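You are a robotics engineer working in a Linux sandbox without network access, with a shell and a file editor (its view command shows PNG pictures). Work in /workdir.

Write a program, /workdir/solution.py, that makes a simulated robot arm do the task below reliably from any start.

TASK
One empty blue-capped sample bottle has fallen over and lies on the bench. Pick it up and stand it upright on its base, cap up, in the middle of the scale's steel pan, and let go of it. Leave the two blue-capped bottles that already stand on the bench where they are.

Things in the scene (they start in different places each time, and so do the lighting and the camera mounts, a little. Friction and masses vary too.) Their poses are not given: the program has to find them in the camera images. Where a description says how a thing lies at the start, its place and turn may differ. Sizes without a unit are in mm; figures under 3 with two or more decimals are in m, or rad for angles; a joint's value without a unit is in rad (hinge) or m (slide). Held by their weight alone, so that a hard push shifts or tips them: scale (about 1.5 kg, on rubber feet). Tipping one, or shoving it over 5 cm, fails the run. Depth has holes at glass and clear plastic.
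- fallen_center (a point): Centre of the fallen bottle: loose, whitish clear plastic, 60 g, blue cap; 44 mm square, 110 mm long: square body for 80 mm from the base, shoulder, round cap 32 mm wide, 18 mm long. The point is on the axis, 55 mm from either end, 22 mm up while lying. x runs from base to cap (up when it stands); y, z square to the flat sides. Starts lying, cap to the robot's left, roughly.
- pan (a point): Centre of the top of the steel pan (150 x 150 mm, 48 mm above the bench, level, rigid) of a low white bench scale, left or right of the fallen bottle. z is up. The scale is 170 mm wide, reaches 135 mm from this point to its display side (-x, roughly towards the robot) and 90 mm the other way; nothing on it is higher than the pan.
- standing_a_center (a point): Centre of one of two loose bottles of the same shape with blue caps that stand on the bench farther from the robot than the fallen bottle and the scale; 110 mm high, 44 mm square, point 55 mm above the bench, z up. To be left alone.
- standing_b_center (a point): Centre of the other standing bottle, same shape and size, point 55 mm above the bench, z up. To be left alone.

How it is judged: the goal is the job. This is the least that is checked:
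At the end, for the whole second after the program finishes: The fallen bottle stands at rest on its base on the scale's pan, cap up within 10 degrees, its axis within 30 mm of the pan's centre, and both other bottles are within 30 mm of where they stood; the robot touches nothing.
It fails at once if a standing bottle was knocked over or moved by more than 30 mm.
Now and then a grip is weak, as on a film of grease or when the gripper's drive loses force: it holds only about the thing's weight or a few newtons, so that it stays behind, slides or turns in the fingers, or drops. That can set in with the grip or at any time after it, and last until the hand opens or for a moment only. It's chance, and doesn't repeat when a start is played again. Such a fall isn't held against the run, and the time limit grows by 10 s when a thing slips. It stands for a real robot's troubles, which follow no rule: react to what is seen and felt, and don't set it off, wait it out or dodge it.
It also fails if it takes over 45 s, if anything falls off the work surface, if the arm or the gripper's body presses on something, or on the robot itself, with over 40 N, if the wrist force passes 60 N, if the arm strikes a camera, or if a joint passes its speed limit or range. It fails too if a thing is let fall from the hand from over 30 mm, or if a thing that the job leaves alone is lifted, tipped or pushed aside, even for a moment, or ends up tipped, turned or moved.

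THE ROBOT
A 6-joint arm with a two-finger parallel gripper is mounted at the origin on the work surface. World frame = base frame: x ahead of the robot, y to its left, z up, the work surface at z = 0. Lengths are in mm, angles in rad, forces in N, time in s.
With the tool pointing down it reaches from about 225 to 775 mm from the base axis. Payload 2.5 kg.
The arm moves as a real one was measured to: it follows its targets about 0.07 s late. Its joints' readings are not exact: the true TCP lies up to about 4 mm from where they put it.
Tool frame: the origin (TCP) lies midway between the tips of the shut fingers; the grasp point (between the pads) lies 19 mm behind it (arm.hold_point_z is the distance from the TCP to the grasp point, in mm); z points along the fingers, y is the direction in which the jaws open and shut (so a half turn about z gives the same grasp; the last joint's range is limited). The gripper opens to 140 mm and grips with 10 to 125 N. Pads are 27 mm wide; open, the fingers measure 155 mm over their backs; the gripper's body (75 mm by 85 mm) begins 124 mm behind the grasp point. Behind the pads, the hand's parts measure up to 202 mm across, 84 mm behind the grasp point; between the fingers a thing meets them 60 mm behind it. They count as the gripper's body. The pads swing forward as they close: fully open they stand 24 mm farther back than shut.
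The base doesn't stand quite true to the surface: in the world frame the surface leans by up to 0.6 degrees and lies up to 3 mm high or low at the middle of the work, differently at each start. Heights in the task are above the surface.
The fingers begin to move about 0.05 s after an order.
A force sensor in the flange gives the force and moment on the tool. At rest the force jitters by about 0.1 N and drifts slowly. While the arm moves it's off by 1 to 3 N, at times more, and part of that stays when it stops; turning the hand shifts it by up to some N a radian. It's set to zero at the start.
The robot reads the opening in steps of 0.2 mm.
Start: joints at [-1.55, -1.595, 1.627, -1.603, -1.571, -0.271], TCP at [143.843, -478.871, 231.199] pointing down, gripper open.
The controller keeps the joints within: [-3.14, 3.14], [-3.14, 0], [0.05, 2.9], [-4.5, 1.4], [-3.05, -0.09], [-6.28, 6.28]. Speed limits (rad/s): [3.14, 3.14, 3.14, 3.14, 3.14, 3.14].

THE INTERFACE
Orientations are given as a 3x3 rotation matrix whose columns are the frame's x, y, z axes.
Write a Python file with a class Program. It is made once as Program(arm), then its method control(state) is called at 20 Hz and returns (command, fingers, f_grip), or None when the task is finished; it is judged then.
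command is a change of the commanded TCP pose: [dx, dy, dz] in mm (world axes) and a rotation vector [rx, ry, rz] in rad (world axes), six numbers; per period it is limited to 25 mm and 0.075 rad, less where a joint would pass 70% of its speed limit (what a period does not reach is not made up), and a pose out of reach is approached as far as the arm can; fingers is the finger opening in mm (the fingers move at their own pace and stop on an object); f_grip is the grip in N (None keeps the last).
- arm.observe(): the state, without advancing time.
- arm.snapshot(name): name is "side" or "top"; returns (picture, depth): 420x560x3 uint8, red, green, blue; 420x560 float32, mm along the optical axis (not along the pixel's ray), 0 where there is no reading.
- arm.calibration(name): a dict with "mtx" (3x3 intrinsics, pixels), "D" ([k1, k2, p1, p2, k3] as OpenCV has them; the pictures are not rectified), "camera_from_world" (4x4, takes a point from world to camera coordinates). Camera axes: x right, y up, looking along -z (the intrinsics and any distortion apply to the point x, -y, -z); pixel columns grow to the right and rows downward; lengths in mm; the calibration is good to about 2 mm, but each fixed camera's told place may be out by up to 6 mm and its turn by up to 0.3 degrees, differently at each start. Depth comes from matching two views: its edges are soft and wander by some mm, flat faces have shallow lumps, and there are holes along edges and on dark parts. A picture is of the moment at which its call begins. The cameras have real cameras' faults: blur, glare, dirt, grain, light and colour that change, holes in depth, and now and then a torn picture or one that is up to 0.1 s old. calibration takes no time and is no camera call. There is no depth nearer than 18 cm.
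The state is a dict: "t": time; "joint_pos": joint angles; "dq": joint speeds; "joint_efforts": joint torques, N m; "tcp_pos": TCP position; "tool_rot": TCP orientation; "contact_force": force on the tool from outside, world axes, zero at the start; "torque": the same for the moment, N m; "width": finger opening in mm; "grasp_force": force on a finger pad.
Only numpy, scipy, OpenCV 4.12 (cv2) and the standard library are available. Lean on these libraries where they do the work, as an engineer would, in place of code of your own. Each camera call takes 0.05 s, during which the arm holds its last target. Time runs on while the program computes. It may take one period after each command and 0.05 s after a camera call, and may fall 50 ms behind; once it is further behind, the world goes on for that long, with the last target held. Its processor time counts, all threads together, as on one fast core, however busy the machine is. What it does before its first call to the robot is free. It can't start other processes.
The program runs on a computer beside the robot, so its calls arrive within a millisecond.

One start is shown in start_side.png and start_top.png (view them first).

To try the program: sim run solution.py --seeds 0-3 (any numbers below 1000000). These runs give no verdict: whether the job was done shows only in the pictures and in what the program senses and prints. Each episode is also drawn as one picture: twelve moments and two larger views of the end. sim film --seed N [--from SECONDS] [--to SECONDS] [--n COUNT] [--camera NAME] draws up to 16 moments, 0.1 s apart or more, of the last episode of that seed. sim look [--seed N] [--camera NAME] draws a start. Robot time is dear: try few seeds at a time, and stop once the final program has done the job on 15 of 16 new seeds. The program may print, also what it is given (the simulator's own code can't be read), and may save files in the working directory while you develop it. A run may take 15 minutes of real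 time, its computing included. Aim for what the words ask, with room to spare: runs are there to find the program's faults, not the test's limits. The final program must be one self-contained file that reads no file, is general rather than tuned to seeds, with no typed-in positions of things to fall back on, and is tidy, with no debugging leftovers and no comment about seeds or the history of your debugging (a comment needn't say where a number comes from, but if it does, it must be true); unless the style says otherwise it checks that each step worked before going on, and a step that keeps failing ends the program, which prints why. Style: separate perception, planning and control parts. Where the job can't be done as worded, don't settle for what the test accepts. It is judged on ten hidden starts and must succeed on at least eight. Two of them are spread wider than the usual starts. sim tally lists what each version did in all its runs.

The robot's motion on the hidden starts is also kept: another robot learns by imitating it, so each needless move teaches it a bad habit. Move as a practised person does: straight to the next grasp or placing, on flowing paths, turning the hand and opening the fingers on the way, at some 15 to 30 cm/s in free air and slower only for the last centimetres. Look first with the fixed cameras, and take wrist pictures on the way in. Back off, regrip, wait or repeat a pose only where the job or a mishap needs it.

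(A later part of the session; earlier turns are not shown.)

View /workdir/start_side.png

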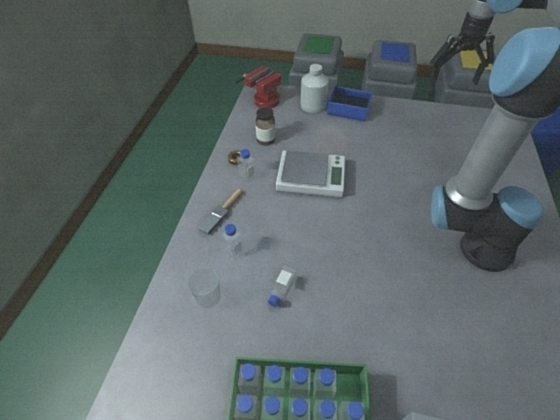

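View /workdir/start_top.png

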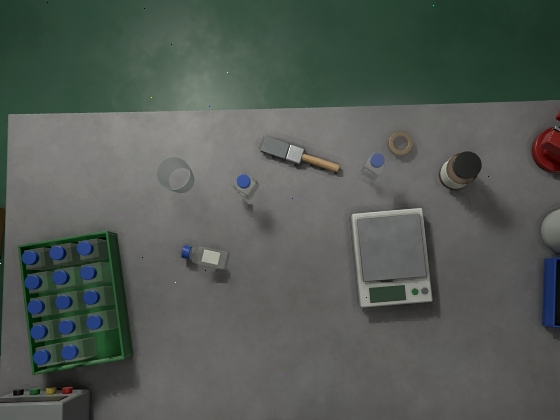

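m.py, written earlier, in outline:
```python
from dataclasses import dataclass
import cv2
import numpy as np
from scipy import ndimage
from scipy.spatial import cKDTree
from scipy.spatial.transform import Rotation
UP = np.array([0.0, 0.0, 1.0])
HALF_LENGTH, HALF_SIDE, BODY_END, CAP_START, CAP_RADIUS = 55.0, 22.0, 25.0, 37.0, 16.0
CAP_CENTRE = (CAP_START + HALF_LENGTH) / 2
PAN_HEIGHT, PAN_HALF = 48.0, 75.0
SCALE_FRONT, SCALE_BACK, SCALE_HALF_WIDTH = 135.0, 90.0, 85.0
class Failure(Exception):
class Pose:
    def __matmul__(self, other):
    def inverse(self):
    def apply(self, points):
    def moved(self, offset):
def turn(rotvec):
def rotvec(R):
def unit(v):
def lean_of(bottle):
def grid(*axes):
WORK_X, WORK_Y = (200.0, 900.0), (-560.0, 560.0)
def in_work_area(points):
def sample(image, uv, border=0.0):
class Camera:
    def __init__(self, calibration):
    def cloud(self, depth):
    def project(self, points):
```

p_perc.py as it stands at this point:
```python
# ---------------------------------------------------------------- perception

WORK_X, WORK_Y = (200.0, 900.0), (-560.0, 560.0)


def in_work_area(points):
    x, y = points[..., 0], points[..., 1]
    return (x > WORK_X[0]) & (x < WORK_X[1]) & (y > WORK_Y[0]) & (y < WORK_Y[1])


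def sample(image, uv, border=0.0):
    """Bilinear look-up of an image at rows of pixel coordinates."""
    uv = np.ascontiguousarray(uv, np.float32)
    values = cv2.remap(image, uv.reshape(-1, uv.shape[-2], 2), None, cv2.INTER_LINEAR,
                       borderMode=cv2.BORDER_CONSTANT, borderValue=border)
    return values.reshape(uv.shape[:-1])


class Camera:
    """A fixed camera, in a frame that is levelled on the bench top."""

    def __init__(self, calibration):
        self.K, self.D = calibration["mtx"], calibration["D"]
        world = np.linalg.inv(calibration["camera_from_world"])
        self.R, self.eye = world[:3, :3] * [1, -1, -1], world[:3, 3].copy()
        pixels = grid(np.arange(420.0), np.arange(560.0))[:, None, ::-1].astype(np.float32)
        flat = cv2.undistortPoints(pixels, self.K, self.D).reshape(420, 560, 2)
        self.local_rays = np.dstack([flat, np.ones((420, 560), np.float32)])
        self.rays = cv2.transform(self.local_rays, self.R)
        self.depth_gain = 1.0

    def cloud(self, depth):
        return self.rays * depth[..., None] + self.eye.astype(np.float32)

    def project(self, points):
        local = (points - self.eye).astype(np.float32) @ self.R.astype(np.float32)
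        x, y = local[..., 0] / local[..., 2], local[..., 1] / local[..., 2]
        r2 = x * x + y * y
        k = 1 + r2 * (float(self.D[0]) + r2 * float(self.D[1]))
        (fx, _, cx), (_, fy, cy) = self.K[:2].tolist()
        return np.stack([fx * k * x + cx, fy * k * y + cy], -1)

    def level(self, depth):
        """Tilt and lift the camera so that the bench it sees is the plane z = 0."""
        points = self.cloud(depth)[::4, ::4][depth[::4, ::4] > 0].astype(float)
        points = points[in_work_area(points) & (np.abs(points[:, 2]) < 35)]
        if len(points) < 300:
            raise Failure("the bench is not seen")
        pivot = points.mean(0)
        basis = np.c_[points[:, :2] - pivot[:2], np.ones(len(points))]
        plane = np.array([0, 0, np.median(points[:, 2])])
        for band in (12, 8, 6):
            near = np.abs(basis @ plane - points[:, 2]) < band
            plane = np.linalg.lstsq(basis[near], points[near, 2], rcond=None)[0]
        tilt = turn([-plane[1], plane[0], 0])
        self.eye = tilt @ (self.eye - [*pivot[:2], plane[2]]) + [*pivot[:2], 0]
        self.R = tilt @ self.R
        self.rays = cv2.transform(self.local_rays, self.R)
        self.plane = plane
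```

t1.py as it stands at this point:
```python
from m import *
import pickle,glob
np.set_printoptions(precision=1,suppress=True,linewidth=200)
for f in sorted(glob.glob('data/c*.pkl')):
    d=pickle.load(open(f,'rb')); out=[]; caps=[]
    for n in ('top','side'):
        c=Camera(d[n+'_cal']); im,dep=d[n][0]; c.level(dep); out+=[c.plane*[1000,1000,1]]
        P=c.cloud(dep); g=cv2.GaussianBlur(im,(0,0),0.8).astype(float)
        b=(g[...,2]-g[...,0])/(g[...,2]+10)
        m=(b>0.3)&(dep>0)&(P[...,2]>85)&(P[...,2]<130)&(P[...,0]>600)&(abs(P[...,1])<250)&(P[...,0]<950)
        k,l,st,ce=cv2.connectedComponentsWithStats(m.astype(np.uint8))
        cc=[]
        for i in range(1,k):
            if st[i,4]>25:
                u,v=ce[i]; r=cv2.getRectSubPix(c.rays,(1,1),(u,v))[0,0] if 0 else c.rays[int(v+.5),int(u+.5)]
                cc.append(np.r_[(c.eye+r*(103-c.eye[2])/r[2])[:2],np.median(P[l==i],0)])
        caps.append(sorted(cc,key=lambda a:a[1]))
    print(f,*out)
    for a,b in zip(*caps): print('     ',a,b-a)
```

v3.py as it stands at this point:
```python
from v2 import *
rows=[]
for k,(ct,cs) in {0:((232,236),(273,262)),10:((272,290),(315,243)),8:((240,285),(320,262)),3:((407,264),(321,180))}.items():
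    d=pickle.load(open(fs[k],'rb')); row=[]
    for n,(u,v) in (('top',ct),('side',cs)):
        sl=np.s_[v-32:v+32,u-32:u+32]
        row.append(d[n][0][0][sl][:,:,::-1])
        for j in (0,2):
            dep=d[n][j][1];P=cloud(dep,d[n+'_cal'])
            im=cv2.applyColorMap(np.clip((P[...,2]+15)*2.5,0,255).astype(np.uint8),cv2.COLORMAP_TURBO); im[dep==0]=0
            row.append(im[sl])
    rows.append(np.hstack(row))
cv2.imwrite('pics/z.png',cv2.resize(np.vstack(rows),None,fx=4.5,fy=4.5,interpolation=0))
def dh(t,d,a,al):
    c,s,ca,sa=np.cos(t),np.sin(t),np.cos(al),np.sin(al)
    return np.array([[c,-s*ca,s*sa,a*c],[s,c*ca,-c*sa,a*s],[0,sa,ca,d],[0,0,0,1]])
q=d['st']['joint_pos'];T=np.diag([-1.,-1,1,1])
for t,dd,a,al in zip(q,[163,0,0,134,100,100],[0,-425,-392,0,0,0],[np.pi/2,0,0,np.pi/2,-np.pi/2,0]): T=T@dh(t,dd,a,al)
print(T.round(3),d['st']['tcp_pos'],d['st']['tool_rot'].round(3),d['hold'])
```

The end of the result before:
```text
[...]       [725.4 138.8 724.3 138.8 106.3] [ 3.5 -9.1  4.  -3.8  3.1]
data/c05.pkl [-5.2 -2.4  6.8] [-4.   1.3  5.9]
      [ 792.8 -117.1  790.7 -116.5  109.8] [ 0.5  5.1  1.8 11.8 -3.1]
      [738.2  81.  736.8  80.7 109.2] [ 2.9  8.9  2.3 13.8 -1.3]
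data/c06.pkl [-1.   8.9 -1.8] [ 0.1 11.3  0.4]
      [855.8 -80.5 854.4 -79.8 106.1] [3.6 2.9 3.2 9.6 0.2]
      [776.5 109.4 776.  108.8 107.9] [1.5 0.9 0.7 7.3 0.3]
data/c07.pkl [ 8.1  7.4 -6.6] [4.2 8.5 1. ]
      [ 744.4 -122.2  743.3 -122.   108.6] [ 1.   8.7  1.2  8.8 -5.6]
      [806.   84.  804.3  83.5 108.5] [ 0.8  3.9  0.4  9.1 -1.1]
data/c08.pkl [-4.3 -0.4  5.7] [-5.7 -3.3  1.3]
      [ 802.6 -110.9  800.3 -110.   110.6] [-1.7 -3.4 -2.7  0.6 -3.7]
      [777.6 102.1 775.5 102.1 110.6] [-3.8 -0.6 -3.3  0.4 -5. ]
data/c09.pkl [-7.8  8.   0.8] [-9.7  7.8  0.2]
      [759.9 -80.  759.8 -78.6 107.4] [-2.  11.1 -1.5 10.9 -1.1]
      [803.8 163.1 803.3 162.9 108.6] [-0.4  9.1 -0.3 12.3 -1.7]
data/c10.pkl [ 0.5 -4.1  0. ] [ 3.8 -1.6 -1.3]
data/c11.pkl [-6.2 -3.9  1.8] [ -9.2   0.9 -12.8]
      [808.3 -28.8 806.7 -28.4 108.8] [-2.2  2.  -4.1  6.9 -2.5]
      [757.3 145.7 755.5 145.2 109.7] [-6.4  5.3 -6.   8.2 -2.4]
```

```bash
cd /workdir; python3 - <<'E'
s=open('p_perc.py').read()
s=s.replace("        self.depth_gain = 1.0\n","").replace("        self.plane = plane\n",'''        return plane[0], plane[1], plane[2] + plane[:2] @ (WORK_MIDDLE - pivot[:2])
''').replace('''"""Tilt and lift the camera so that the bench it sees is the plane z = 0."""''','''"""Tilt and lift the camera so that the bench it sees is the plane z = 0.

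        Returns the slopes that the bench had and its height at the middle of the work.
        """''').replace("(-560.0, 560.0)\n","(-560.0, 560.0)\nWORK_MIDDLE = np.array([np.mean(WORK_X), np.mean(WORK_Y)])\n")
s+='''

class View:
    """What one camera sees at one moment, merged from one or more frames."""

    def __init__(self, camera, frames):
        self.camera = camera
        depths = [depth for _, depth in frames]
        readings = sum((depth > 0).astype(np.float32) for depth in depths)
        self.depth = sum(depths) / np.maximum(readings, 1)
        self.valid = readings > 0
        self.points = camera.cloud(self.depth)
        self.height = self.points[..., 2]
        self.hole = cv2.medianBlur((~self.valid).astype(np.uint8), 3) > 0

        colour = sum(picture.astype(np.float32) for picture, _ in frames) / len(frames)
        colour = cv2.GaussianBlur(colour, (3, 3), 0.7)
        sparse = np.s_[::6, ::6]
        bench = (np.abs(self.height[sparse]) < 8) & in_work_area(self.points[sparse])
        white = np.median(colour[sparse][bench], axis=0) + 1 if bench.any() else np.full(3, 128, np.float32)
        red, green, blue = (colour[..., i] / white[i] for i in range(3))
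        self.blue = np.clip(((blue - red) / (blue + red + 0.15) - 0.06) / 0.12, 0, 1)
        self.bright = np.clip((green - 0.35) / 0.3, 0, 1)

    def weigh(self, scale):
        """Rate each pixel as evidence for the bottle's clear body and for its cap."""
        local = cv2.transform(self.points, np.c_[scale.R.T, -scale.R.T @ scale.p])
        on_scale = over_scale(local, 8) & (local[..., 2] < 9)
        empty = self.valid & ((self.height < 12) | on_scale)
        solid = (self.valid & ~empty).astype(np.float32)
        cap = solid * self.blue
        body = self.hole * self.bright + 0.6 * (solid - cap) * self.bright - empty
        cap_rating = 2.5 * self.blue - self.hole * (1 - self.blue) * 0.7 - empty * (1 - self.blue)
        self.body_map = cv2.GaussianBlur(body, (5, 5), 0.9)
        self.cap_map = cv2.GaussianBlur(cap_rating, (5, 5), 0.9)
        self.cap_pixels = cap > 0.5

    def caps(self):
        """Centres of the cap-sized blue patches in the work area."""
        count, labels, stats, _ = cv2.connectedComponentsWithStats(self.cap_pixels.astype(np.uint8))
        found = []
        for i in np.flatnonzero(stats[1:, 4] >= 10) + 1:
            x, y, w, h, area = stats[i]
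            box = np.s_[y:y + h, x:x + w]
            patch = labels[box] == i
            centre = np.median(self.points[box][patch], axis=0).astype(float)
            size = area * (np.median(self.depth[box][patch]) / self.camera.K[0, 0]) ** 2
            if size < 2200 and in_work_area(centre):
                found.append(centre + 6 * unit(centre - self.camera.eye))
        return found


def over_scale(local, margin):
    """Whether points, given in the pan's frame, lie over the scale's outline."""
    x, y = local[..., 0], local[..., 1]
    return (x > -SCALE_FRONT - margin) & (x < SCALE_BACK + margin) & (np.abs(y) < SCALE_HALF_WIDTH + margin)


def climb(rate, start, twists, rounds=6, tries=48):
    """Improve a pose by a shrinking random search along the given twists.

    A twist is a shift and a turn about the pose's origin, sized as the first
    round's spread.  `rate` scores arrays of positions and orientations.
    """
    rng = np.random.default_rng(0)
    twists = np.asarray(twists, float)
    mean, spread = np.zeros(len(twists)), np.ones(len(twists))
    for _ in range(rounds):
        half = rng.standard_normal((tries // 2, len(twists))) * spread
        trials = mean + np.r_[half, -half]
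        moves = trials @ twists
        elite = trials[np.argsort(rate(start.p + moves[:, :3], turn(moves[:, 3:]) @ start.R))[-tries // 6:]]
        mean = elite.mean(0)
        spread = 0.4 * spread + 0.6 * elite.std(0)
    move = mean @ twists
    best = Pose(start.p + move[:3], turn(move[3:]) @ start.R)
    return best, float(rate(best.p[None], best.R[None])[0])


def planar_twists(normal, shift, angle):
    """Twists of the motion in the plane with this normal."""
    a = unit(np.cross(normal, np.eye(3)[np.argmin(np.abs(normal))]))
    return [[*(shift * a), 0, 0, 0], [*(shift * np.cross(normal, a)), 0, 0, 0], [0, 0, 0, *(angle * normal)]]


def find_scale(views):
    """Pose of the pan's top, from the scale's raised outline."""
    cell = 4.0
    xs, ys = np.arange(*WORK_X, cell), np.arange(WORK_Y[0] - 80, WORK_Y[1] + 80, cell)
    cells = grid(xs, ys, [PAN_HEIGHT - 6]).reshape(len(xs), len(ys), 3)
    plateau = 0
    for view, weight in zip(views, (0.7, 0.3)):
        raised = (view.height > 24) & (view.height < PAN_HEIGHT + 14)
        plateau += weight * sample(view.valid * (2 * raised.astype(np.float32) - 1), view.camera.project(cells))
    core = cv2.blur(plateau, (37, 37))
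    i, j = np.unravel_index(np.argmax(core), core.shape)
    plateau = cv2.GaussianBlur(plateau, (0, 0), 1.0)

    step = 5.0
    face = grid(np.arange(-SCALE_FRONT + step / 2, SCALE_BACK, step),
                np.arange(-SCALE_HALF_WIDTH + step / 2, SCALE_HALF_WIDTH, step), [0.0])

    def rate(p, R):
        points = face @ R.transpose(0, 2, 1) + p[:, None]
        return sample(plateau, (points[..., 1::-1] - [ys[0], xs[0]]) / cell).mean(1)

    start = Pose(np.array([xs[i] + 20, ys[j], PAN_HEIGHT]), np.eye(3))
    scale, _ = climb(rate, start, planar_twists(UP, 25, 0.35))
    scale, rating = climb(rate, scale, planar_twists(UP, 6, 0.08), rounds=4)
    return scale if rating > 0.5 else None


def bottle_surface():
    """Patches of the bottle's surface: centres, normals scaled by area, and which are on the cap."""
    patches = []
    across = (np.arange(6) - 2.5) * HALF_SIDE / 3
    length = (BODY_END + HALF_LENGTH) / 9
    for quarter in range(4):
        R = turn([quarter * np.pi / 2, 0, 0])
        patches += [(R @ p, R[:, 2] * length * HALF_SIDE / 3, False)
                    for p in grid(-HALF_LENGTH + (np.arange(9) + 0.5) * length, across, [HALF_SIDE])]
    patches += [(p, [-(HALF_SIDE / 3) ** 2, 0, 0], False) for p in grid([-HALF_LENGTH], across, across)]
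    for angle in (np.arange(12) + 0.5) * np.pi / 6:
        out, x = np.array([0, np.cos(angle), np.sin(angle)]), np.array([1.0, 0, 0])
        patches.append(((BODY_END + CAP_START) / 2 * x + 19 * out, 120 * out + 90 * x, False))
        patches += [((CAP_CENTRE + d) * x + CAP_RADIUS * out, 50 * out, True) for d in (-6, 0, 6)]
        patches += [(HALF_LENGTH * x + r * out, area * x, True) for r, area in ((6.5, 26), (13, 41))]
    centres, normals, on_cap = zip(*patches)
    return np.array(centres, np.float32), np.array(normals, np.float32), np.array(on_cap)


PATCHES, PATCH_NORMALS, ON_CAP = bottle_surface()


def bottle_rater(views):
    """Scores bottle poses by the evidence inside their outlines; about 1 for a clear match."""
    def rate(p, R):
        points = PATCHES @ R.transpose(0, 2, 1).astype(np.float32) + p[:, None].astype(np.float32)
        total = 0
        for view in views:
            sight = np.einsum("ni,nij->nj", unit(view.camera.eye - p), R).astype(np.float32)
            area = np.maximum(sight @ PATCH_NORMALS.T, 0)
            uv = view.camera.project(points)
            total += (area * np.where(ON_CAP, sample(view.cap_map, uv), sample(view.body_map, uv))).sum(1)
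        return total / (5000 * len(views))
    return rate


def axis_frames(headings, rises):
    """Bottle orientations with a level y axis."""
    angles = grid(headings, -np.asarray(rises))
    return Rotation.from_euler("ZY", angles).as_matrix()


def find_lying_bottle(views):
    """Pose of a bottle that lies flat on the bench, and its rating."""
    rate = bottle_rater(views)
    frames = axis_frames(np.arange(36) * np.pi / 18, [0.0])
    best, best_rating = None, -np.inf
    for cap in (cap for view in views for cap in view.caps() if cap[2] < 2.5 * HALF_SIDE):
        centres = np.array([*cap[:2], HALF_SIDE]) - CAP_CENTRE * frames[:, :, 0]
        ratings = rate(centres, frames)
        k = np.argmax(ratings)
        if ratings[k] > best_rating:
            best, best_rating = Pose(centres[k], frames[k]), ratings[k]
    return climb(rate, best, planar_twists(UP, 6, 0.12)) if best else (None, 0.0)
'''
open('p_perc.py','w').write(s)
E
cat p_head.py p_perc.py > m.py; cat > dbg.py <<'E'
import cv2,numpy as np
def draw(m,view,img,bottles=(),scale=None,centre=None,half=45,z=4):
    c=view.camera; im=cv2.resize(img[:,:,::-1],None,fx=z,fy=z,interpolation=cv2.INTER_LINEAR)
    ev=np.dstack([np.clip(view.cap_map/2.5,0,1),np.clip(view.body_map,0,1),np.clip(-view.body_map,0,1)*.5])
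    ev=cv2.resize((ev*255).astype(np.uint8),None,fx=z,fy=z,interpolation=0)
    pr=lambda X:((c.project(X)+.5)*z).astype(np.int32)
    for I in (im,ev):
        for b,col in zip(bottles,((0,255,255),(255,0,255))):
            cv2.polylines(I,[cv2.convexHull(pr(b.apply(m.grid([-55,25],[-22,22],[-22,22]))))],True,col,1)
            cv2.polylines(I,[cv2.convexHull(pr(b.apply(m.PATCHES[m.ON_CAP])))],True,col,1)
        if scale is not None:
            cv2.polylines(I,[cv2.convexHull(pr(scale.apply(m.grid([-75,75],[-75,75],[0.]))))],True,(0,0,255),1)
    u,v=pr(centre[None])[0]; 
    return np.hstack([cv2.getRectSubPix(I,(2*half*z,2*half*z),(float(u),float(v))) for I in (im,ev)])
E
cat > t1.py <<'E'
from m import *
import m,dbg,time
import pickle,glob
np.set_printoptions(precision=1,suppress=True,linewidth=200)
rows=[];rows2=[]
for f in sorted(glob.glob('data/c*.pkl')):
    d=pickle.load(open(f,'rb')); vs=[]; t=time.process_time()
    for n in ('top','side'):
        c=Camera(d[n+'_cal']); c.level(d[n][0][1]); vs.append(View(c,d[n][:2]))
    t1=time.process_time()
    sc=find_scale(vs);t2=time.process_time()
    for v in vs: v.weigh(sc)
    t3=time.process_time()
    b,r=find_lying_bottle(vs);t4=time.process_time()
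    each=[climb(bottle_rater([v]),b,planar_twists(UP,4,.06)) for v in vs]
    hd=lambda b:np.degrees(np.arctan2(b.R[1,0],b.R[0,0]))
    print(f,sc.p,round(hd(sc)),b.p,round(hd(b),1),round(r,2),[(e.p[:2]-b.p[:2],round(hd(e)-hd(b),1).item(),round(r,2)) for e,r in each],np.diff([t,t1,t2,t3,t4])*1000)
    rows.append(np.hstack([dbg.draw(m,v,d[n][0][0],[e[0]],sc,b.p,32,3) for v,n,e in zip(vs,('top','side'),each)]+[dbg.draw(m,vs[0],d['top'][0][0],[],sc,sc.p,48,2)[:,:192]]))
cv2.imwrite('pics/z.png',np.hstack([np.vstack(rows[:6]),np.vstack(rows[6:12])]))
E
OMP_NUM_THREADS=1 python3 t1.py
```

View /workdir/pics/z.png

```text
data/c00.pkl [578.7 -42.2  48. ] 6 [624.6 163.   22. ] 48.3 0.91 [(array([3.6, 0.9]), -1.5, 0.85), (array([-3.5,  0.8]), -0.9, 1.11)] [194.4  68.9  15.   42.2]
data/c01.pkl [589.5 -66.   48. ] -12 [572.2 139.9  22. ] 59.9 0.98 [(array([-1.3, -1.5]), -0.0, 0.91), (array([1.4, 2.5]), 0.6, 1.1)] [155.4  73.7  12.4  45.4]
data/c02.pkl [ 620.7 -263.3   48. ] -9 [596.2 113.8  22. ] 64.0 0.96 [(array([-1.7, -0.2]), -0.3, 0.92), (array([ 1.7, -0.3]), 0.7, 1.04)] [128.9  68.5  11.3  44.2]
data/c03.pkl [562.3  83.3  48. ] -10 [ 541.  -238.6   22. ] 103.0 0.9 [(array([ 0.5, -1.4]), -0.2, 0.94), (array([-1.4,  6.1]), 0.1, 0.92)] [137.   71.   11.6  47. ]
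data/c04.pkl [443.2 239.7  48. ] -3 [ 593.5 -152.8   22. ] 143.4 0.99 [(array([-0.7,  2.2]), 0.5, 0.96), (array([ 1.3, -6.9]), -0.4, 1.16)] [135.   72.   11.8  51.2]
data/c05.pkl [543.8 -71.2  48. ] -4 [547.4 173.1  22. ] 103.9 0.85 [(array([-1.4, -2.4]), 0.0, 0.9), (array([1.4, 6. ]), 0.2, 0.98)] [136.7  72.6  12.2  49.9]
data/c06.pkl [546.4 285.2  48. ] -13 [ 506. -206.   22.] 60.3 1.0 [(array([-1. , -0.3]), 0.1, 0.98), (array([2.1, 1.2]), 0.1, 1.04)] [137.2  70.4  11.8  49.5]
data/c07.pkl [449.7 296.7  48. ] 9 [ 578.4 -216.8   22. ] 60.3 1.01 [(array([-1.1, -1.7]), -0.7, 1.0), (array([1.5, 4.2]), 0.3, 1.1)] [139.   73.4  11.5  47.2]
data/c08.pkl [ 577.1 -138.6   48. ] -4 [494.7 128.6  22. ] 95.4 0.87 [(array([1.6, 1.6]), -0.1, 0.91), (array([-2.3, -1.6]), -0.4, 0.9)] [137.2  62.3  11.7  49.4]
data/c09.pkl [ 491.1 -239.8   48. ] 9 [548.6  68.1  22. ] 42.3 0.95 [(array([ 0.2, -2. ]), -1.0, 0.88), (array([-0.7,  3.7]), 1.1, 1.1)] [132.6  64.   10.1  43.5]
data/c10.pkl [ 398.5 -206.9   48. ] -11 [495.5  95.2  22. ] 54.0 0.76 [(array([-5.7, -0.6]), 2.9, 0.84), (array([ 7. , -0.7]), 3.7, 1.08)] [144.9  76.   12.5  54.3]
data/c11.pkl [512.8  97.3  48. ] 12 [ 471.5 -226.4   22. ] 118.2 0.95 [(array([1.4, 0.1]), -0.9, 0.95), (array([-3. , -0.6]), -0.2, 1.0)] [121.   73.7  12.   48.8]
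```

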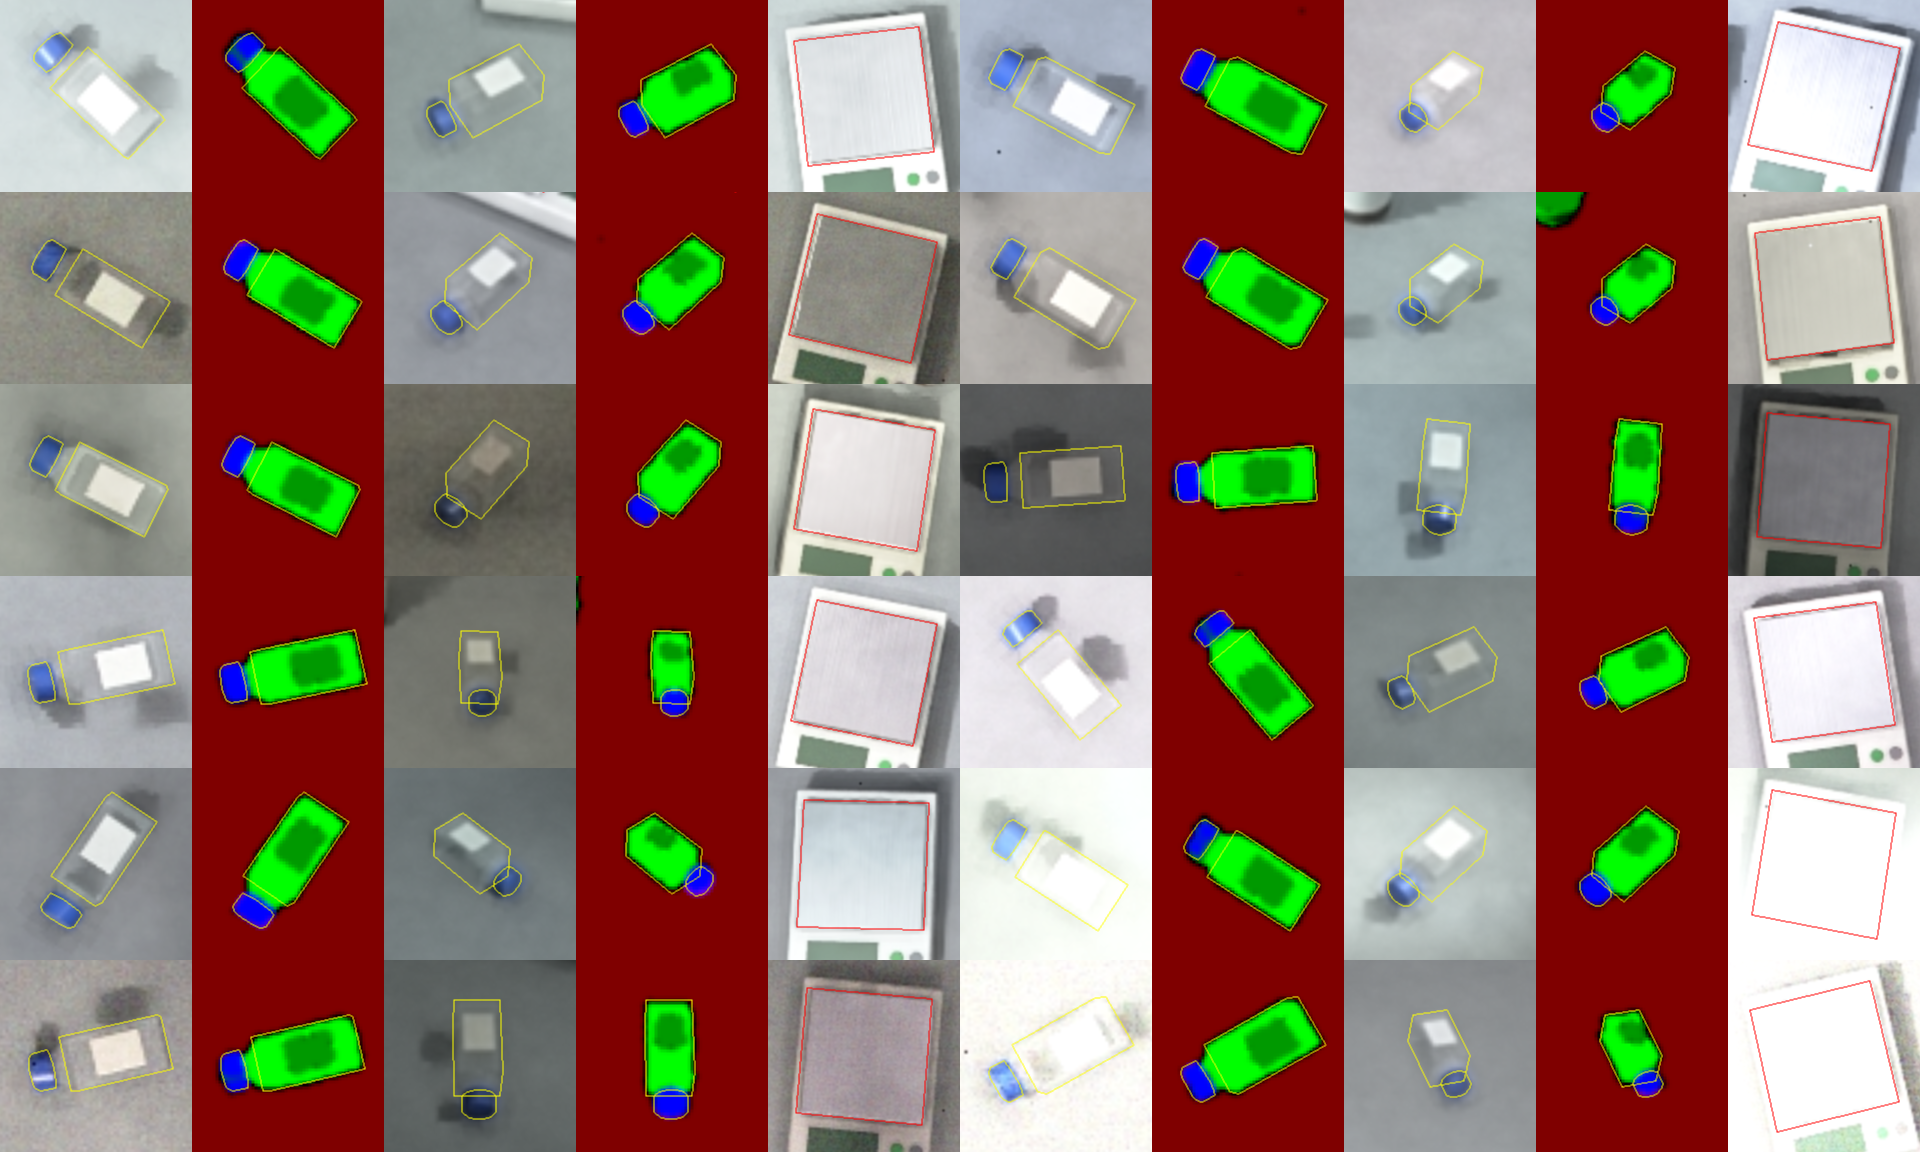

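```bash
cd /workdir; cat > p_perc2.py <<'E'


def find_loose_bottle(views, other_caps):
    """Pose of the bottle in any attitude, and its rating."""
    rate = bottle_rater(views)
    frames = np.concatenate([axis_frames(np.arange(n) * 2 * np.pi / n, [rise]) for n, rise in (
        (24, 0.0), (20, 0.45), (20, -0.45), (14, 0.9), (14, -0.9), (8, np.pi / 2), (8, -np.pi / 2))])
    best, best_rating = None, -np.inf
    for cap in (cap for view in views for cap in view.caps()):
        if cap[2] > 190 or any(np.linalg.norm(cap - other) < 25 for other in other_caps):
            continue
        centres = cap - CAP_CENTRE * frames[:, :, 0]
        ratings = np.where(centres[:, 2] > 8, rate(centres, frames), -np.inf)
        k = np.argmax(ratings)
        if ratings[k] > best_rating:
            best, best_rating = Pose(centres[k], frames[k]), ratings[k]
    if best is None:
        return None, 0.0
    for size in (1.0, 0.4):
        twists = np.diag([7.0, 7, 7, 0, 0, 0])
        twists[3:, 3:] = best.R.T * [[0.3], [0.16], [0.16]]
        best, best_rating = climb(rate, best, size * twists, rounds=5, tries=60)
    return best, best_rating


def find_held_bottle(views, expected, hand):
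    """Pose of the bottle between the pads, where it can only slide and turn about the jaw axis."""
    rate = bottle_rater(views)
    jaw = hand.R[:, 1]
    twists = planar_twists(jaw, 5, 0.1) + [[*(4 * jaw), 0, 0, 0]]
    best, rating = climb(rate, expected, twists, rounds=4)
    frames = turn(np.arange(24)[:, None] * np.pi / 12 * jaw) @ expected.R
    for cap in (cap for view in views for cap in view.caps() if np.linalg.norm(cap - hand.p) < 115):
        if np.linalg.norm(cap - best.p - CAP_CENTRE * best.R[:, 0]) > 14 or rating < GOOD_RATING:
            centres = cap - CAP_CENTRE * frames[:, :, 0]
            k = np.argmax(rate(centres, frames))
            other, other_rating = climb(rate, Pose(centres[k], frames[k]), twists, rounds=4)
            if other_rating > rating:
                best, rating = other, other_rating
    return best, rating


def find_obstacles(views, scale, bottle):
    """Points on everything that stands on the bench, except the scale and the fallen bottle."""
    top = views[0]
    tops = top.points[::2, ::2][(top.valid & (top.height > 14) & (top.height < 260))[::2, ::2]].astype(float)
    solid = np.concatenate([tops[tops[:, 2] > drop + 14] - drop * UP for drop in range(0, 200, 25)])

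    # Clear things give no depth: they are wherever both cameras have a hole.
    clear = grid(np.arange(*WORK_X, 10.0), np.arange(*WORK_Y, 10.0), np.arange(15.0, 120, 15))
    for view in views:
        if len(clear):
            uv = view.camera.project(clear)[:, None].repeat(1, 1).reshape(-1, 2).round().astype(int)
            clear = clear[view.hole[uv[:, 1].clip(0, 419), uv[:, 0].clip(0, 559)]]

    points = np.concatenate([solid, clear])
    points = np.unique((points / 8).round(), axis=0) * 8
    local = scale.inverse().apply(points)
    is_scale = over_scale(local, 16) & (local[:, 2] < 24)
    is_bottle = (np.abs(bottle.inverse().apply(points)) < [HALF_LENGTH + 30, HALF_SIDE + 25, 100]).all(1)
    return points[~is_scale & ~is_bottle]


class Eyes:
    """The two fixed cameras and what they have learnt of the scene, all in the bench's frame."""

    def __init__(self, arm):
        self.arm = arm
        self.cameras = {name: Camera(arm.calibration(name)) for name in ("top", "side")}
        self.bench = self.scale = self.obstacles = self.other_caps = None

    def frames(self, count):
        return [[self.arm.snapshot(name) for _ in range(count)] for name in self.cameras]

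    def views(self, frames):
        return [View(camera, shots) for camera, shots in zip(self.cameras.values(), frames)]

    def look(self, count=1):
        views = self.views(self.frames(count))
        for view in views:
            view.weigh(self.scale)
        return views

    def level(self, frames):
        """Level both cameras on the bench and estimate how the bench lies in the robot's frame."""
        slope_x, slope_y, height = np.mean(
            [camera.level(shots[0][1]) for camera, shots in zip(self.cameras.values(), frames)], axis=0)
        tilt, middle = turn([slope_y, -slope_x, 0]), np.array([*WORK_MIDDLE, 0])
        # The cameras' own height errors are larger than the bench's, so their reading counts only in part.
        self.bench = Pose(middle - tilt @ middle + np.clip(0.25 * height, -2, 2) * UP, tilt)

    def survey(self):
        """Find the scale, the obstacles and the fallen bottle; returns the bottle's pose."""
        for _ in range(4):
            frames = self.frames(2)
            if self.bench is None:
                self.level(frames)
            views = self.views(frames)
            self.scale = find_scale(views)
            if self.scale is None:
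                continue
            for view in views:
                view.weigh(self.scale)
            bottle, rating = find_lying_bottle(views)
            if rating < GOOD_RATING:
                continue
            self.obstacles = find_obstacles(views, self.scale, bottle)
            self.other_caps = [cap for view in views for cap in view.caps() if np.linalg.norm(cap - bottle.p) > 75]
            return self.align(views, bottle)
        raise Failure("the scale is not seen" if self.scale is None else "no lying bottle is seen")

    def align(self, views, bottle):
        """Shift the cameras so that both put the bottle in the same, averaged place."""
        fits = [climb(bottle_rater([view]), bottle, planar_twists(UP, 4, 0.05), rounds=4) for view in views]
        if min(rating for _, rating in fits) < GOOD_RATING:
            return bottle
        (top, _), (side, _) = fits
        agreed = Pose(0.6 * top.p + 0.4 * side.p, turn(0.4 * rotvec(side.R @ top.R.T)) @ top.R)
        for view, (fit, _) in zip(views, fits):
            view.camera.eye += agreed.p - fit.p
        self.scale = self.scale.moved(agreed.p - top.p)
        return agreed


E
sed -i 's/view.camera.project(clear)\[:, None\].repeat(1, 1).reshape(-1, 2)/view.camera.project(clear)/' p_perc2.py
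sed -i 's/^WORK_MIDDLE = .*/&\nGOOD_RATING = 0.5/' p_perc.py
cat > p_plan.py <<'E'
# ------------------------------------------------------------------ planning
# A "hand" pose is the tool's orientation at the grasp point.

PERIOD = 0.05
SPEED, TURN_RATE, JOINT_RATE, ACCELERATION = 290.0, 1.25, 1.7, 800.0
SHOULDER_HEIGHT, UPPER_ARM, FOREARM, WRIST_OFFSET, WRIST_LINK, WRIST_TO_HAND = 163.0, 425.0, 392.0, 134.0, 100.0, 325.0
JOINT_LOW = np.array([-3.14, -3.14, 0.05, -4.5, -3.05, -6.28]) + 0.2
JOINT_HIGH = np.array([3.14, 0.0, 2.9, 1.4, -0.09, 6.28]) - 0.2
MARGIN = 22.0
HOVER = 28.0
OPEN, NARROW = 86.0, 64.0
MAX_TILT = np.radians(76)


def solve_arm(p, R, last_wrist):
    """Elbow-up joint angles along a path of hand poses, and points along the wrist and forearm."""
    z = R[:, :, 2]
    wrist = p - WRIST_TO_HAND * z
    radius = np.maximum(np.hypot(wrist[:, 0], wrist[:, 1]), WRIST_OFFSET)
    q1 = np.arctan2(wrist[:, 1], wrist[:, 0]) - np.arcsin(WRIST_OFFSET / radius)
    out = np.stack([np.cos(q1), np.sin(q1), 0 * q1], 1)
    side = np.cross(UP, out)
    q5 = -np.arccos(np.clip((z * side).sum(1), -1, 1))
    link = unit(np.cross(z, side))
    knuckle = wrist - WRIST_LINK * link
    r, h = (knuckle * out).sum(1), knuckle[:, 2] - SHOULDER_HEIGHT
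    q3 = np.arccos(np.clip((r * r + h * h - UPPER_ARM ** 2 - FOREARM ** 2) / (2 * UPPER_ARM * FOREARM), -1, 1))
    q2 = -np.arctan2(h, r) - np.arctan2(FOREARM * np.sin(q3), UPPER_ARM + FOREARM * np.cos(q3))
    q4 = -np.pi / 2 - np.arctan2(link[:, 2], (link * out).sum(1)) - q2 - q3
    q6 = np.arctan2(-(R[:, :, 1] * link).sum(1), (R[:, :, 0] * link).sum(1))
    q6 = np.unwrap(np.r_[last_wrist, q6])[1:]
    elbow = UPPER_ARM * (np.cos(q2)[:, None] * out - np.sin(q2)[:, None] * UP) + SHOULDER_HEIGHT * UP
    forearm_end = knuckle - WRIST_OFFSET * side
    links = [wrist, knuckle, forearm_end, 0.7 * forearm_end + 0.3 * elbow]
    return np.stack([q1, q2, q3, q4, q5, q6], 1), np.stack(links, 1)


def hand_spheres(opening):
    """Rows of centre and radius that cover the fingertips, and the rest of the hand."""
    pad, knuckle = opening / 2 + 4, 42 + 0.28 * opening
    tips = [(x, s * pad, z, 8) for x in (-6, 6) for s in (-1, 1) for z in (9, -10)]
    rest = [(0, s * y, z, r) for s in (-1, 1) for y, z, r in (
        (pad + 6, -35, 15), (knuckle - 6, -60, 19), (knuckle, -84, 20), (knuckle / 2, -105, 25))]
    rest += [(0, 0, z, r) for z, r in ((-150, 50), (-200, 50), (-260, 50))]
    return np.array(tips, float), np.array(rest, float)


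def tilt_of(hand):
    """Angle between the fingers and straight down."""
    return np.arccos(np.clip(-hand.R[2, 2], -1, 1))


def smoothstep(s):
    s = np.clip(s, 0, 1)
    return s * s * (3 - 2 * s)


class Path:
    """A cubic Bezier curve for the hand, which turns evenly over a part of it."""

    def __init__(self, start, end, leave=None, arrive=None, turning=(0.0, 1.0)):
        third = (end.p - start.p) / 3
        self.start, self.end, self.turning = start, end, turning
        self.knots = np.array([start.p, start.p + (third if leave is None else leave),
                               end.p + (-third if arrive is None else arrive), end.p])
        self.rotation = rotvec(end.R @ start.R.T)

    def at(self, s):
        s = s[:, None]
        weights = np.hstack([(1 - s) ** 3, 3 * s * (1 - s) ** 2, 3 * s * s * (1 - s), s ** 3])
        first, last = self.turning
        return weights @ self.knots, turn(smoothstep((s - first) / (last - first)) * self.rotation) @ self.start.R

    def timed(self, gentle_end=True):
        """One pose per control period, within the limits of speed and acceleration."""
        s = np.linspace(0, 1, 121)
        p, R = self.at(s)
        q, _ = solve_arm(p, R, 0.0)
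        turned = np.linalg.norm(rotvec(R[1:] @ R[:-1].transpose(0, 2, 1)), axis=1)
        steps = np.linalg.norm([np.linalg.norm(np.diff(p, axis=0), axis=1), turned * SPEED / TURN_RATE,
                                np.abs(np.diff(q, axis=0)).max(1) * SPEED / JOINT_RATE], ord=6, axis=0) + 1e-6
        done = np.r_[0, np.cumsum(steps)]
        left = done[-1] - done
        speed = np.minimum(SPEED, np.sqrt(2 * ACCELERATION * np.minimum(done, left)))
        if gentle_end:
            speed = np.minimum(speed, 45 + 4 * left)
        times = np.r_[0, np.cumsum(2 * steps / (speed[1:] + speed[:-1]))]
        ticks = np.linspace(0, times[-1], int(np.ceil(times[-1] / PERIOD)) + 1)[1:]
        return [Pose(*pose) for pose in zip(*self.at(np.interp(ticks, times, s)))]


class Planner:
    """Chooses grasps and paths that the arm can follow with room to spare."""

    def __init__(self, scale, obstacles):
        self.scale = scale
        self.obstacles = cKDTree(obstacles)

    def support_distance(self, points):
        """Distance of points from the bench and the scale."""
        local = self.scale.inverse().apply(points)
        outside = np.stack([np.maximum(local[..., 0] - SCALE_BACK, -SCALE_FRONT - local[..., 0]),
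                            np.abs(local[..., 1]) - SCALE_HALF_WIDTH, local[..., 2]], -1)
        return np.minimum(points[..., 2], np.linalg.norm(np.maximum(outside, 0), axis=-1))

    def slack(self, path, wrist, opening, held=None):
        """The least room along a path beyond the wanted margin; -inf if the arm cannot follow it."""
        p, R = path.at(np.linspace(0, 1, 25))
        q, links = solve_arm(p, R, wrist)
        if (q < JOINT_LOW).any() or (q > JOINT_HIGH).any() or np.hypot(*links[:, :2, :2].T).min() < 240:
            return -np.inf
        low, rest = hand_spheres(opening)
        if held is not None:
            low = np.r_[low, np.c_[held.apply(grid([-33, -11, 11, 33], [0], [0])), np.full(4, HALF_SIDE - 2)]]
        spheres = np.r_[low, rest]
        centres = np.concatenate([spheres[:, :3] @ R.transpose(0, 2, 1) + p[:, None], links], 1)
        radii = np.r_[spheres[:, 3], np.full(links.shape[1], 62.0)]

        # Fingertips and bottle have to come near their support at the ends of a path.
        from_end = np.minimum(np.linalg.norm(p - p[0], axis=1), np.linalg.norm(p - p[-1], axis=1))
        wanted = np.full(centres.shape[:2], MARGIN)
        wanted[:, :len(low)] = np.minimum(0.25 * from_end, MARGIN)[:, None]
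        to_support = self.support_distance(centres) - radii
        to_things = self.obstacles.query(centres, distance_upper_bound=90)[0] - radii
        # Room that is already missing at the start is not this path's doing.
        slacks = [to_support - wanted, to_things - MARGIN]
        return min((slack - np.minimum(slack[0], 0)).min() for slack in slacks)

    @staticmethod
    def choose(options):
        """The first (slack, plan) with full room, else the roomiest that still passes, else None."""
        best_slack, best = -0.7 * MARGIN, None
        for slack, plan in options:
            if slack >= -0.5:
                return slack, plan
            if slack > best_slack + (2 if best else 0):
                best_slack, best = slack, plan
        return best_slack, best

    @staticmethod
    def grasps(bottle, hand):
        """Hand poses on the bottle's flat sides with their openings, the most convenient first."""
        axis, found = bottle.R[:, 0], []
        for face in (bottle.R[:, 1], -bottle.R[:, 1], bottle.R[:, 2], -bottle.R[:, 2]):
            jaw = np.cross(face, axis)
            if abs(jaw[2]) > 0.6:
                continue
            for lean, awkward in ((45, 0), (35, 0.5), (55, 0.7), (25, 1.0), (15, 1.6), (-45, 6.0)):
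                z = -np.cos(np.radians(lean)) * face - np.sin(np.radians(lean)) * axis
                frames = [np.stack([np.cross(y, z), y, z], 1) for y in (jaw, -jaw)]
                R = max(frames, key=lambda frame: np.trace(frame @ hand.R.T))
                cost = awkward + 0.5 * np.linalg.norm(rotvec(R @ hand.R.T))
                for along, opening, extra in ((-3, OPEN, 0), (-3, NARROW, 2), (10, NARROW, 3), (-20, NARROW, 3)):
                    grasp = Pose(bottle.p + along * axis + 8 * face[2] * face, R)
                    if tilt_of(grasp) < MAX_TILT:
                        found.append((cost + extra, grasp, opening))
        return [option[1:] for option in sorted(found, key=lambda option: option[0])]

    def pick(self, bottle, hand, wrist):
        """The path to a grasp from which the bottle can be put down, and the opening to come with."""
        def options():
            for grasp, opening in self.grasps(bottle, hand):
                slack, path = self.choose(
                    (self.slack(path, wrist, opening), path) for path in self.approaches(hand, grasp))
                if path:
                    onward, put = self.put(grasp.inverse() @ bottle, grasp, 0.0)
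                    if put:
                        yield min(slack, onward), (path, opening)
        plan = self.choose(options())[1]
        if plan is None:
            raise Failure("no grasp on the bottle is free of obstacles and within reach")
        return plan

    @staticmethod
    def approaches(hand, grasp):
        way = (grasp.p - hand.p) * [1, 1, 0]
        down = unit(UP - 0.35 * grasp.R[:, 2])
        reach = np.clip(0.5 * np.linalg.norm(hand.p - grasp.p), 70, 190)
        for extra in (0, 70, 140):
            rise = max(grasp.p[2] + 0.7 * reach - hand.p[2], 0) + extra
            yield Path(hand, grasp, 0.45 * way + rise * UP, (reach + extra) * down, (0.0, 0.75))

    def rest_poses(self, held, hand, upright):
        """Hand poses that rest the held bottle in the middle of the pan, the least turned first."""
        bottle, jaw = hand @ held, unit(hand.R[:, 1] * [1, 1, 0])
        level = np.cross(jaw, UP)
        axes = [UP] if upright else sorted((level, -level), key=lambda axis: -axis @ bottle.R[:, 0])
        centre = self.scale.p + (HALF_LENGTH if upright else HALF_SIDE) * UP
        now = np.stack([bottle.R[:, 0], hand.R[:, 1], np.cross(bottle.R[:, 0], hand.R[:, 1])], 1)
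        for axis in axes:
            righting = np.stack([axis, jaw, np.cross(axis, jaw)], 1) @ now.T
            for yaw in sorted(np.radians(np.arange(-180, 180, 20)), key=abs):
                rest = Pose(centre, turn(yaw * UP) @ righting @ bottle.R) @ held.inverse()
                if tilt_of(rest) < MAX_TILT:
                    yield rest

    def put(self, held, hand, wrist):
        """Slack and path to just above the pan: with the bottle upright if the grip allows, else lying."""
        def options(upright):
            for rest in self.rest_poses(held, hand, upright):
                hover = rest.moved(HOVER * UP)
                landing = self.slack(Path(hover, rest), 0.0, OPEN, held)
                if landing < -MARGIN:
                    continue
                span = np.linalg.norm(hover.p - hand.p)
                for extra in (0, 60):
                    crest = max(hand.p[2], hover.p[2]) + min(0.3 * span, 65) + extra
                    path = Path(hand, hover, (crest - hand.p[2]) * UP, (crest - hover.p[2]) * UP, (0.04, 0.96))
                    yield min(landing, self.slack(path, wrist, 2 * HALF_SIDE, held)), path
        slack, path = self.choose(options(True))
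        if path:
            return slack, path
        slack, path = self.choose(options(False))
        return min(slack, -0.5 * MARGIN), path

    @staticmethod
    def withdrawal(hand):
        """Back out along the fingers and up."""
        back = -hand.R[:, 2]
        return Path(hand, hand.moved(85 * back + 35 * UP), 35 * back + 5 * UP)

    def step_aside(self, hand, wrist, towards):
        """A path that takes the arm out of the cameras' sight of the place under the hand."""
        def options():
            for swing in (0.6, 0.4, 0.2):
                yaw = turn(np.copysign(swing, towards) * UP)
                p = yaw @ unit(hand.p * [1, 1, 0]) * 420 + 260 * UP
                jaw = unit(hand.R[:, 1] * [1, 1, 0])
                end = Pose(p, np.stack([np.cross(jaw, -UP), jaw, -UP], 1))
                path = Path(hand, end, 100 * UP, turning=(0.1, 1.0))
                yield self.slack(path, wrist, OPEN), path
        return self.choose(options())[1]


E
cat > p_ctrl.py <<'E'
# ------------------------------------------------------------------- control

GRIP = 30.0
TOUCH_FORCE, BUMP_FORCE = 3.0, 18.0
EMPTY_WIDTH = 20.0
ATTEMPTS = 4


class Program:
    """Runs the job as a generator that yields one command per control period."""

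    def __init__(self, arm):
        self.arm = arm
        self.eyes = Eyes(arm)
        self.planner = self.state = self.target = None
        self.fingers = 140.0
        self.script = self.job()

    def control(self, state):
        self.state = state
        try:
            return next(self.script, None)
        except Failure as failure:
            print(f"Stopped: {failure}")
            return None

    # Sensing and moving, with hand poses in the bench's frame.

    def hand(self):
        state = self.arm.observe()
        R = np.asarray(state["tool_rot"])
        return self.eyes.bench.inverse() @ Pose(state["tcp_pos"] - self.arm.hold_point_z * R[:, 2], R)

    def wrist(self):
        return self.state["joint_pos"][5]

    def force(self):
        return np.asarray(self.state["contact_force"])

    def holding(self):
        return self.state["width"] > EMPTY_WIDTH

    def command(self, pose):
        old, new = (self.eyes.bench @ hand.moved(self.arm.hold_point_z * hand.R[:, 2]) for hand in (self.target, pose))
        self.target = pose
        return np.r_[new.p - old.p, rotvec(new.R @ old.R.T)], self.fingers, GRIP

    def stay(self):
        return self.command(self.target)

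    def follow(self, poses, stop=lambda: False):
        """Run through the poses; False if `stop` or a bump cut it short."""
        calm, previous = self.force(), self.target
        for pose in poses:
            if np.linalg.norm(self.force() - calm) > BUMP_FORCE:
                print("The hand bumped into something.")
                yield self.command(previous)
                return False
            if stop():
                return False
            previous = self.target
            yield self.command(pose)
        return True

    def close_fingers(self):
        """Close until the fingers have stopped; True if the bottle is between them."""
        self.fingers = 0.0
        for _ in range(40):
            width = self.state["width"]
            yield self.stay()
            if not self.holding():
                return False
            if abs(self.state["width"] - width) < 0.5 and self.state["grasp_force"] > 0.5 * GRIP:
                return True
        return False

    def release(self):
        self.fingers = OPEN
        for _ in range(20):
            yield self.stay()
            if self.state["width"] > OPEN - 20:
                break

    def touch_down(self, rest):
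        """Lower the bottle to `rest` and, if need be, a little past it, until it is felt to land."""
        start, recent = self.target, []
        drop = start.p[2] - rest.p[2]
        gone = 0.0
        while gone < drop + 12 and self.holding():
            recent.append(self.force()[2])
            if len(recent) > 2 and recent[-1] - np.median(recent[-7:-1]) > TOUCH_FORCE:
                return True
            gone += PERIOD * min(np.clip(5 * (drop - gone - 6), 22, 80), 25 + 25 * len(recent))
            aside = smoothstep(gone / (0.7 * drop)) * (rest.p - start.p) * [1, 1, 0]
            yield self.command(start.moved(aside - gone * UP))
        return False

    # The steps of the job.

    def pick(self, bottle):
        """Grasp the bottle; returns its pose in the hand, or None."""
        path, self.fingers = self.planner.pick(bottle, self.target, self.wrist())
        if (yield from self.follow(path.timed())) and (yield from self.close_fingers()):
            return self.target.inverse() @ bottle
        print("The grasp did not take.")
        return None

    def inspect(self, held):
        """The bottle's pose in the hand as the cameras see it, or None if they do not."""
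        for _ in range(2):
            hand = self.hand()
            bottle, rating = find_held_bottle(self.eyes.look(), hand @ held, hand)
            if rating > 0.35:
                return hand.inverse() @ bottle
        return None

    def place(self, held):
        """Carry the bottle to the pan and lower it there, making up for any slip in the fingers."""
        for _ in range(3):
            path = self.planner.put(held, self.target, self.wrist())[1]
            if path is None:
                raise Failure("there is no free way to put the bottle down")
            if not (yield from self.follow(path.timed(gentle_end=False), stop=lambda: not self.holding())):
                break
            planned = self.target @ held
            held = self.inspect(held) or held
            seen = self.target @ held
            if np.linalg.norm(rotvec(seen.R @ planned.R.T)) < np.radians(8):
                break
            print("The bottle has turned in the fingers.")
        if self.holding():
            shift = planned.p - seen.p
            yield from self.touch_down(self.target.moved(shift - HOVER * UP))
        else:
            print("The bottle has slipped out of the fingers.")

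    def locate(self):
        """Find the bottle after the hand has left it, clearing the view if the arm hides it."""
        for attempt in range(4):
            bottle, rating = find_loose_bottle(self.eyes.look(1 + attempt % 2), self.eyes.other_caps)
            if rating > GOOD_RATING:
                return bottle
            if attempt == 1:
                path = self.planner.step_aside(self.target, self.wrist(), -1)
                if path:
                    yield from self.follow(path.timed(gentle_end=False))
        raise Failure("the bottle is no longer seen")

    def job(self):
        bottle = self.eyes.survey()
        self.planner = Planner(self.eyes.scale, self.eyes.obstacles)
        self.target = self.hand()
        for _ in range(ATTEMPTS):
            held = yield from self.pick(bottle)
            if held:
                yield from self.place(held)
            yield from self.release()
            yield from self.follow(self.planner.withdrawal(self.target).timed(gentle_end=False))
            bottle = yield from self.locate()
            offset = self.eyes.scale.inverse().apply(bottle.p)
            print(f"The bottle is {np.hypot(*offset[:2]):.0f} mm from the pan's middle, "
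                  f"{np.degrees(lean_of(bottle)):.0f} degrees from upright.")
            if lean_of(bottle) < np.radians(20) and np.hypot(*offset[:2]) < 20:
                return
        raise Failure(f"the bottle does not stand on the pan after {ATTEMPTS} attempts")
E
cat > dev_tail.py <<'E'

import pickle,time,os
_P=Program
class Program(_P):
    def __init__(s,arm):
        s.log=[];s.shots=[];s.name='%d_%d'%(time.time()%100000,os.getpid())
        super().__init__(arm)
        f=s.eyes.frames
        def frames(n):
            st=arm.observe(); r=f(n); s.shots.append((st,r)); return r
        s.eyes.frames=frames
    def control(s,st):
        r=super().control(st)
        s.log.append((st,None if r is None else (r[0],r[1]),(s.target.p,s.target.R) if s.target else None,(lambda h:(h.p,h.R))(s.hand())))
        if r is None:
            print('file',s.name,'t',s.arm.observe()['t'])
            pickle.dump(dict(log=s.log,shots=s.shots,cal={n:s.arm.calibration(n) for n in ('top','side')}),open('/workdir/data/r%s.pkl'%s.name,'wb'))
        return r
for _n in ('find_held_bottle','find_loose_bottle'):
    def _w(f,n):
        def g(*a):
            t=time.process_time(); b,r=f(*a)
            if b: print(n,b.p.round(1),'lean %.1f rating %.2f cpu %.3f'%(np.degrees(lean_of(b)),r,time.process_time()-t))
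            return b,r
        return g
    globals()[_n]=_w(globals()[_n],_n)
E
cat > mk.sh <<'E'
cat p_head.py p_perc.py p_perc2.py p_plan.py p_ctrl.py > solution.py; cp solution.py m.py; cat solution.py dev_tail.py > dev.py
E
sh mk.sh; cat > t2.py <<'E'
from m import *
import m,time,pickle,glob
np.set_printoptions(precision=2,suppress=True,linewidth=200)
class A:
    hold_point_z=18.8
    def __init__(s,d): s.d=d;s.k=0
    def calibration(s,n): return s.d[n+'_cal']
    def snapshot(s,n): s.k+=1; return s.d[n][s.k%3]
    def observe(s): return s.d['st']
if __name__=='__main__':
  for f in sorted(glob.glob('data/c*.pkl')):
    d=pickle.load(open(f,'rb')); P=Program(A(d)); t=time.process_time()
    b=P.eyes.survey(); t1=time.process_time(); pl=Planner(P.eyes.scale,P.eyes.obstacles); h=P.hand()
    path,op=pl.pick(b,h,-.27); t2=time.process_time()
    g=path.end; sl,put=pl.put(g.inverse()@b,g,0)
    print(f,len(P.eyes.obstacles),'tilt %.0f'%np.degrees(tilt_of(g)),op,'slack %.1f %.1f'%(pl.slack(path,0,op),sl),g.R[:,2],put.end.R[:,2],len(path.timed())*.05,len(put.timed(False))*.05,'cpu %.2f %.2f'%(t1-t,t2-t1))
  print(solve_arm(h.p[None],h.R[None],0)[0],d['st']['joint_pos'])
E
OMP_NUM_THREADS=1 python3 t2.py
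```

```text
data/c00.pkl 6070 tilt 45 86.0 slack 6.9 2.0 [-0.48 -0.52 -0.71] [ 0.48  0.52 -0.71] 3.7 1.9500000000000002 cpu 0.30 0.02
data/c01.pkl 7170 tilt 45 86.0 slack 11.4 2.0 [-0.35 -0.61 -0.71] [ 0.35  0.61 -0.71] 3.5 1.9000000000000001 cpu 0.37 0.02
data/c02.pkl 7220 tilt 45 86.0 slack 11.4 2.0 [-0.31 -0.64 -0.71] [ 0.31  0.64 -0.71] 3.5 2.1 cpu 0.40 0.03
data/c03.pkl 7572 tilt 45 86.0 slack 11.4 2.0 [ 0.16 -0.69 -0.71] [-0.16  0.69 -0.71] 2.5 2.0500000000000003 cpu 0.35 0.02
data/c04.pkl 6305 tilt 45 86.0 slack 11.4 2.0 [ 0.57 -0.42 -0.71] [-0.57  0.42 -0.71] 2.8000000000000003 2.35 cpu 0.28 0.02
data/c05.pkl 6194 tilt 25 86.0 slack 11.3 2.0 [ 0.1  -0.41 -0.91] [-0.21  0.88 -0.42] 3.45 1.9500000000000002 cpu 0.32 0.04
data/c06.pkl 7260 tilt 45 86.0 slack 11.4 2.0 [-0.35 -0.61 -0.71] [ 0.35  0.61 -0.71] 2.6500000000000004 2.4000000000000004 cpu 0.31 0.02
data/c07.pkl 6850 tilt 45 86.0 slack 11.4 2.0 [-0.35 -0.61 -0.71] [ 0.35  0.61 -0.71] 2.75 2.5 cpu 0.37 0.02
data/c08.pkl 7720 tilt 15 86.0 slack 11.8 2.0 [ 0.02 -0.26 -0.97] [-0.09  0.96 -0.26] 3.25 2.0 cpu 0.41 0.04
data/c09.pkl 8673 tilt 45 86.0 slack 11.4 2.0 [-0.52 -0.48 -0.71] [ 0.52  0.48 -0.71] 3.35 2.0 cpu 0.39 0.02
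data/c10.pkl 6992 tilt 45 86.0 slack 11.4 2.0 [-0.38 -0.59 -0.71] [ 0.38  0.59 -0.71] 3.3000000000000003 2.0500000000000003 cpu 0.38 0.02
data/c11.pkl 7186 tilt 35 86.0 slack 11.2 2.0 [ 0.27 -0.51 -0.82] [-0.38  0.73 -0.57] 2.35 2.15 cpu 0.28 0.02
[[-1.56 -1.6   1.63 -1.61 -1.56 -0.28]] [-1.55 -1.59  1.63 -1.6  -1.57 -0.27]
```

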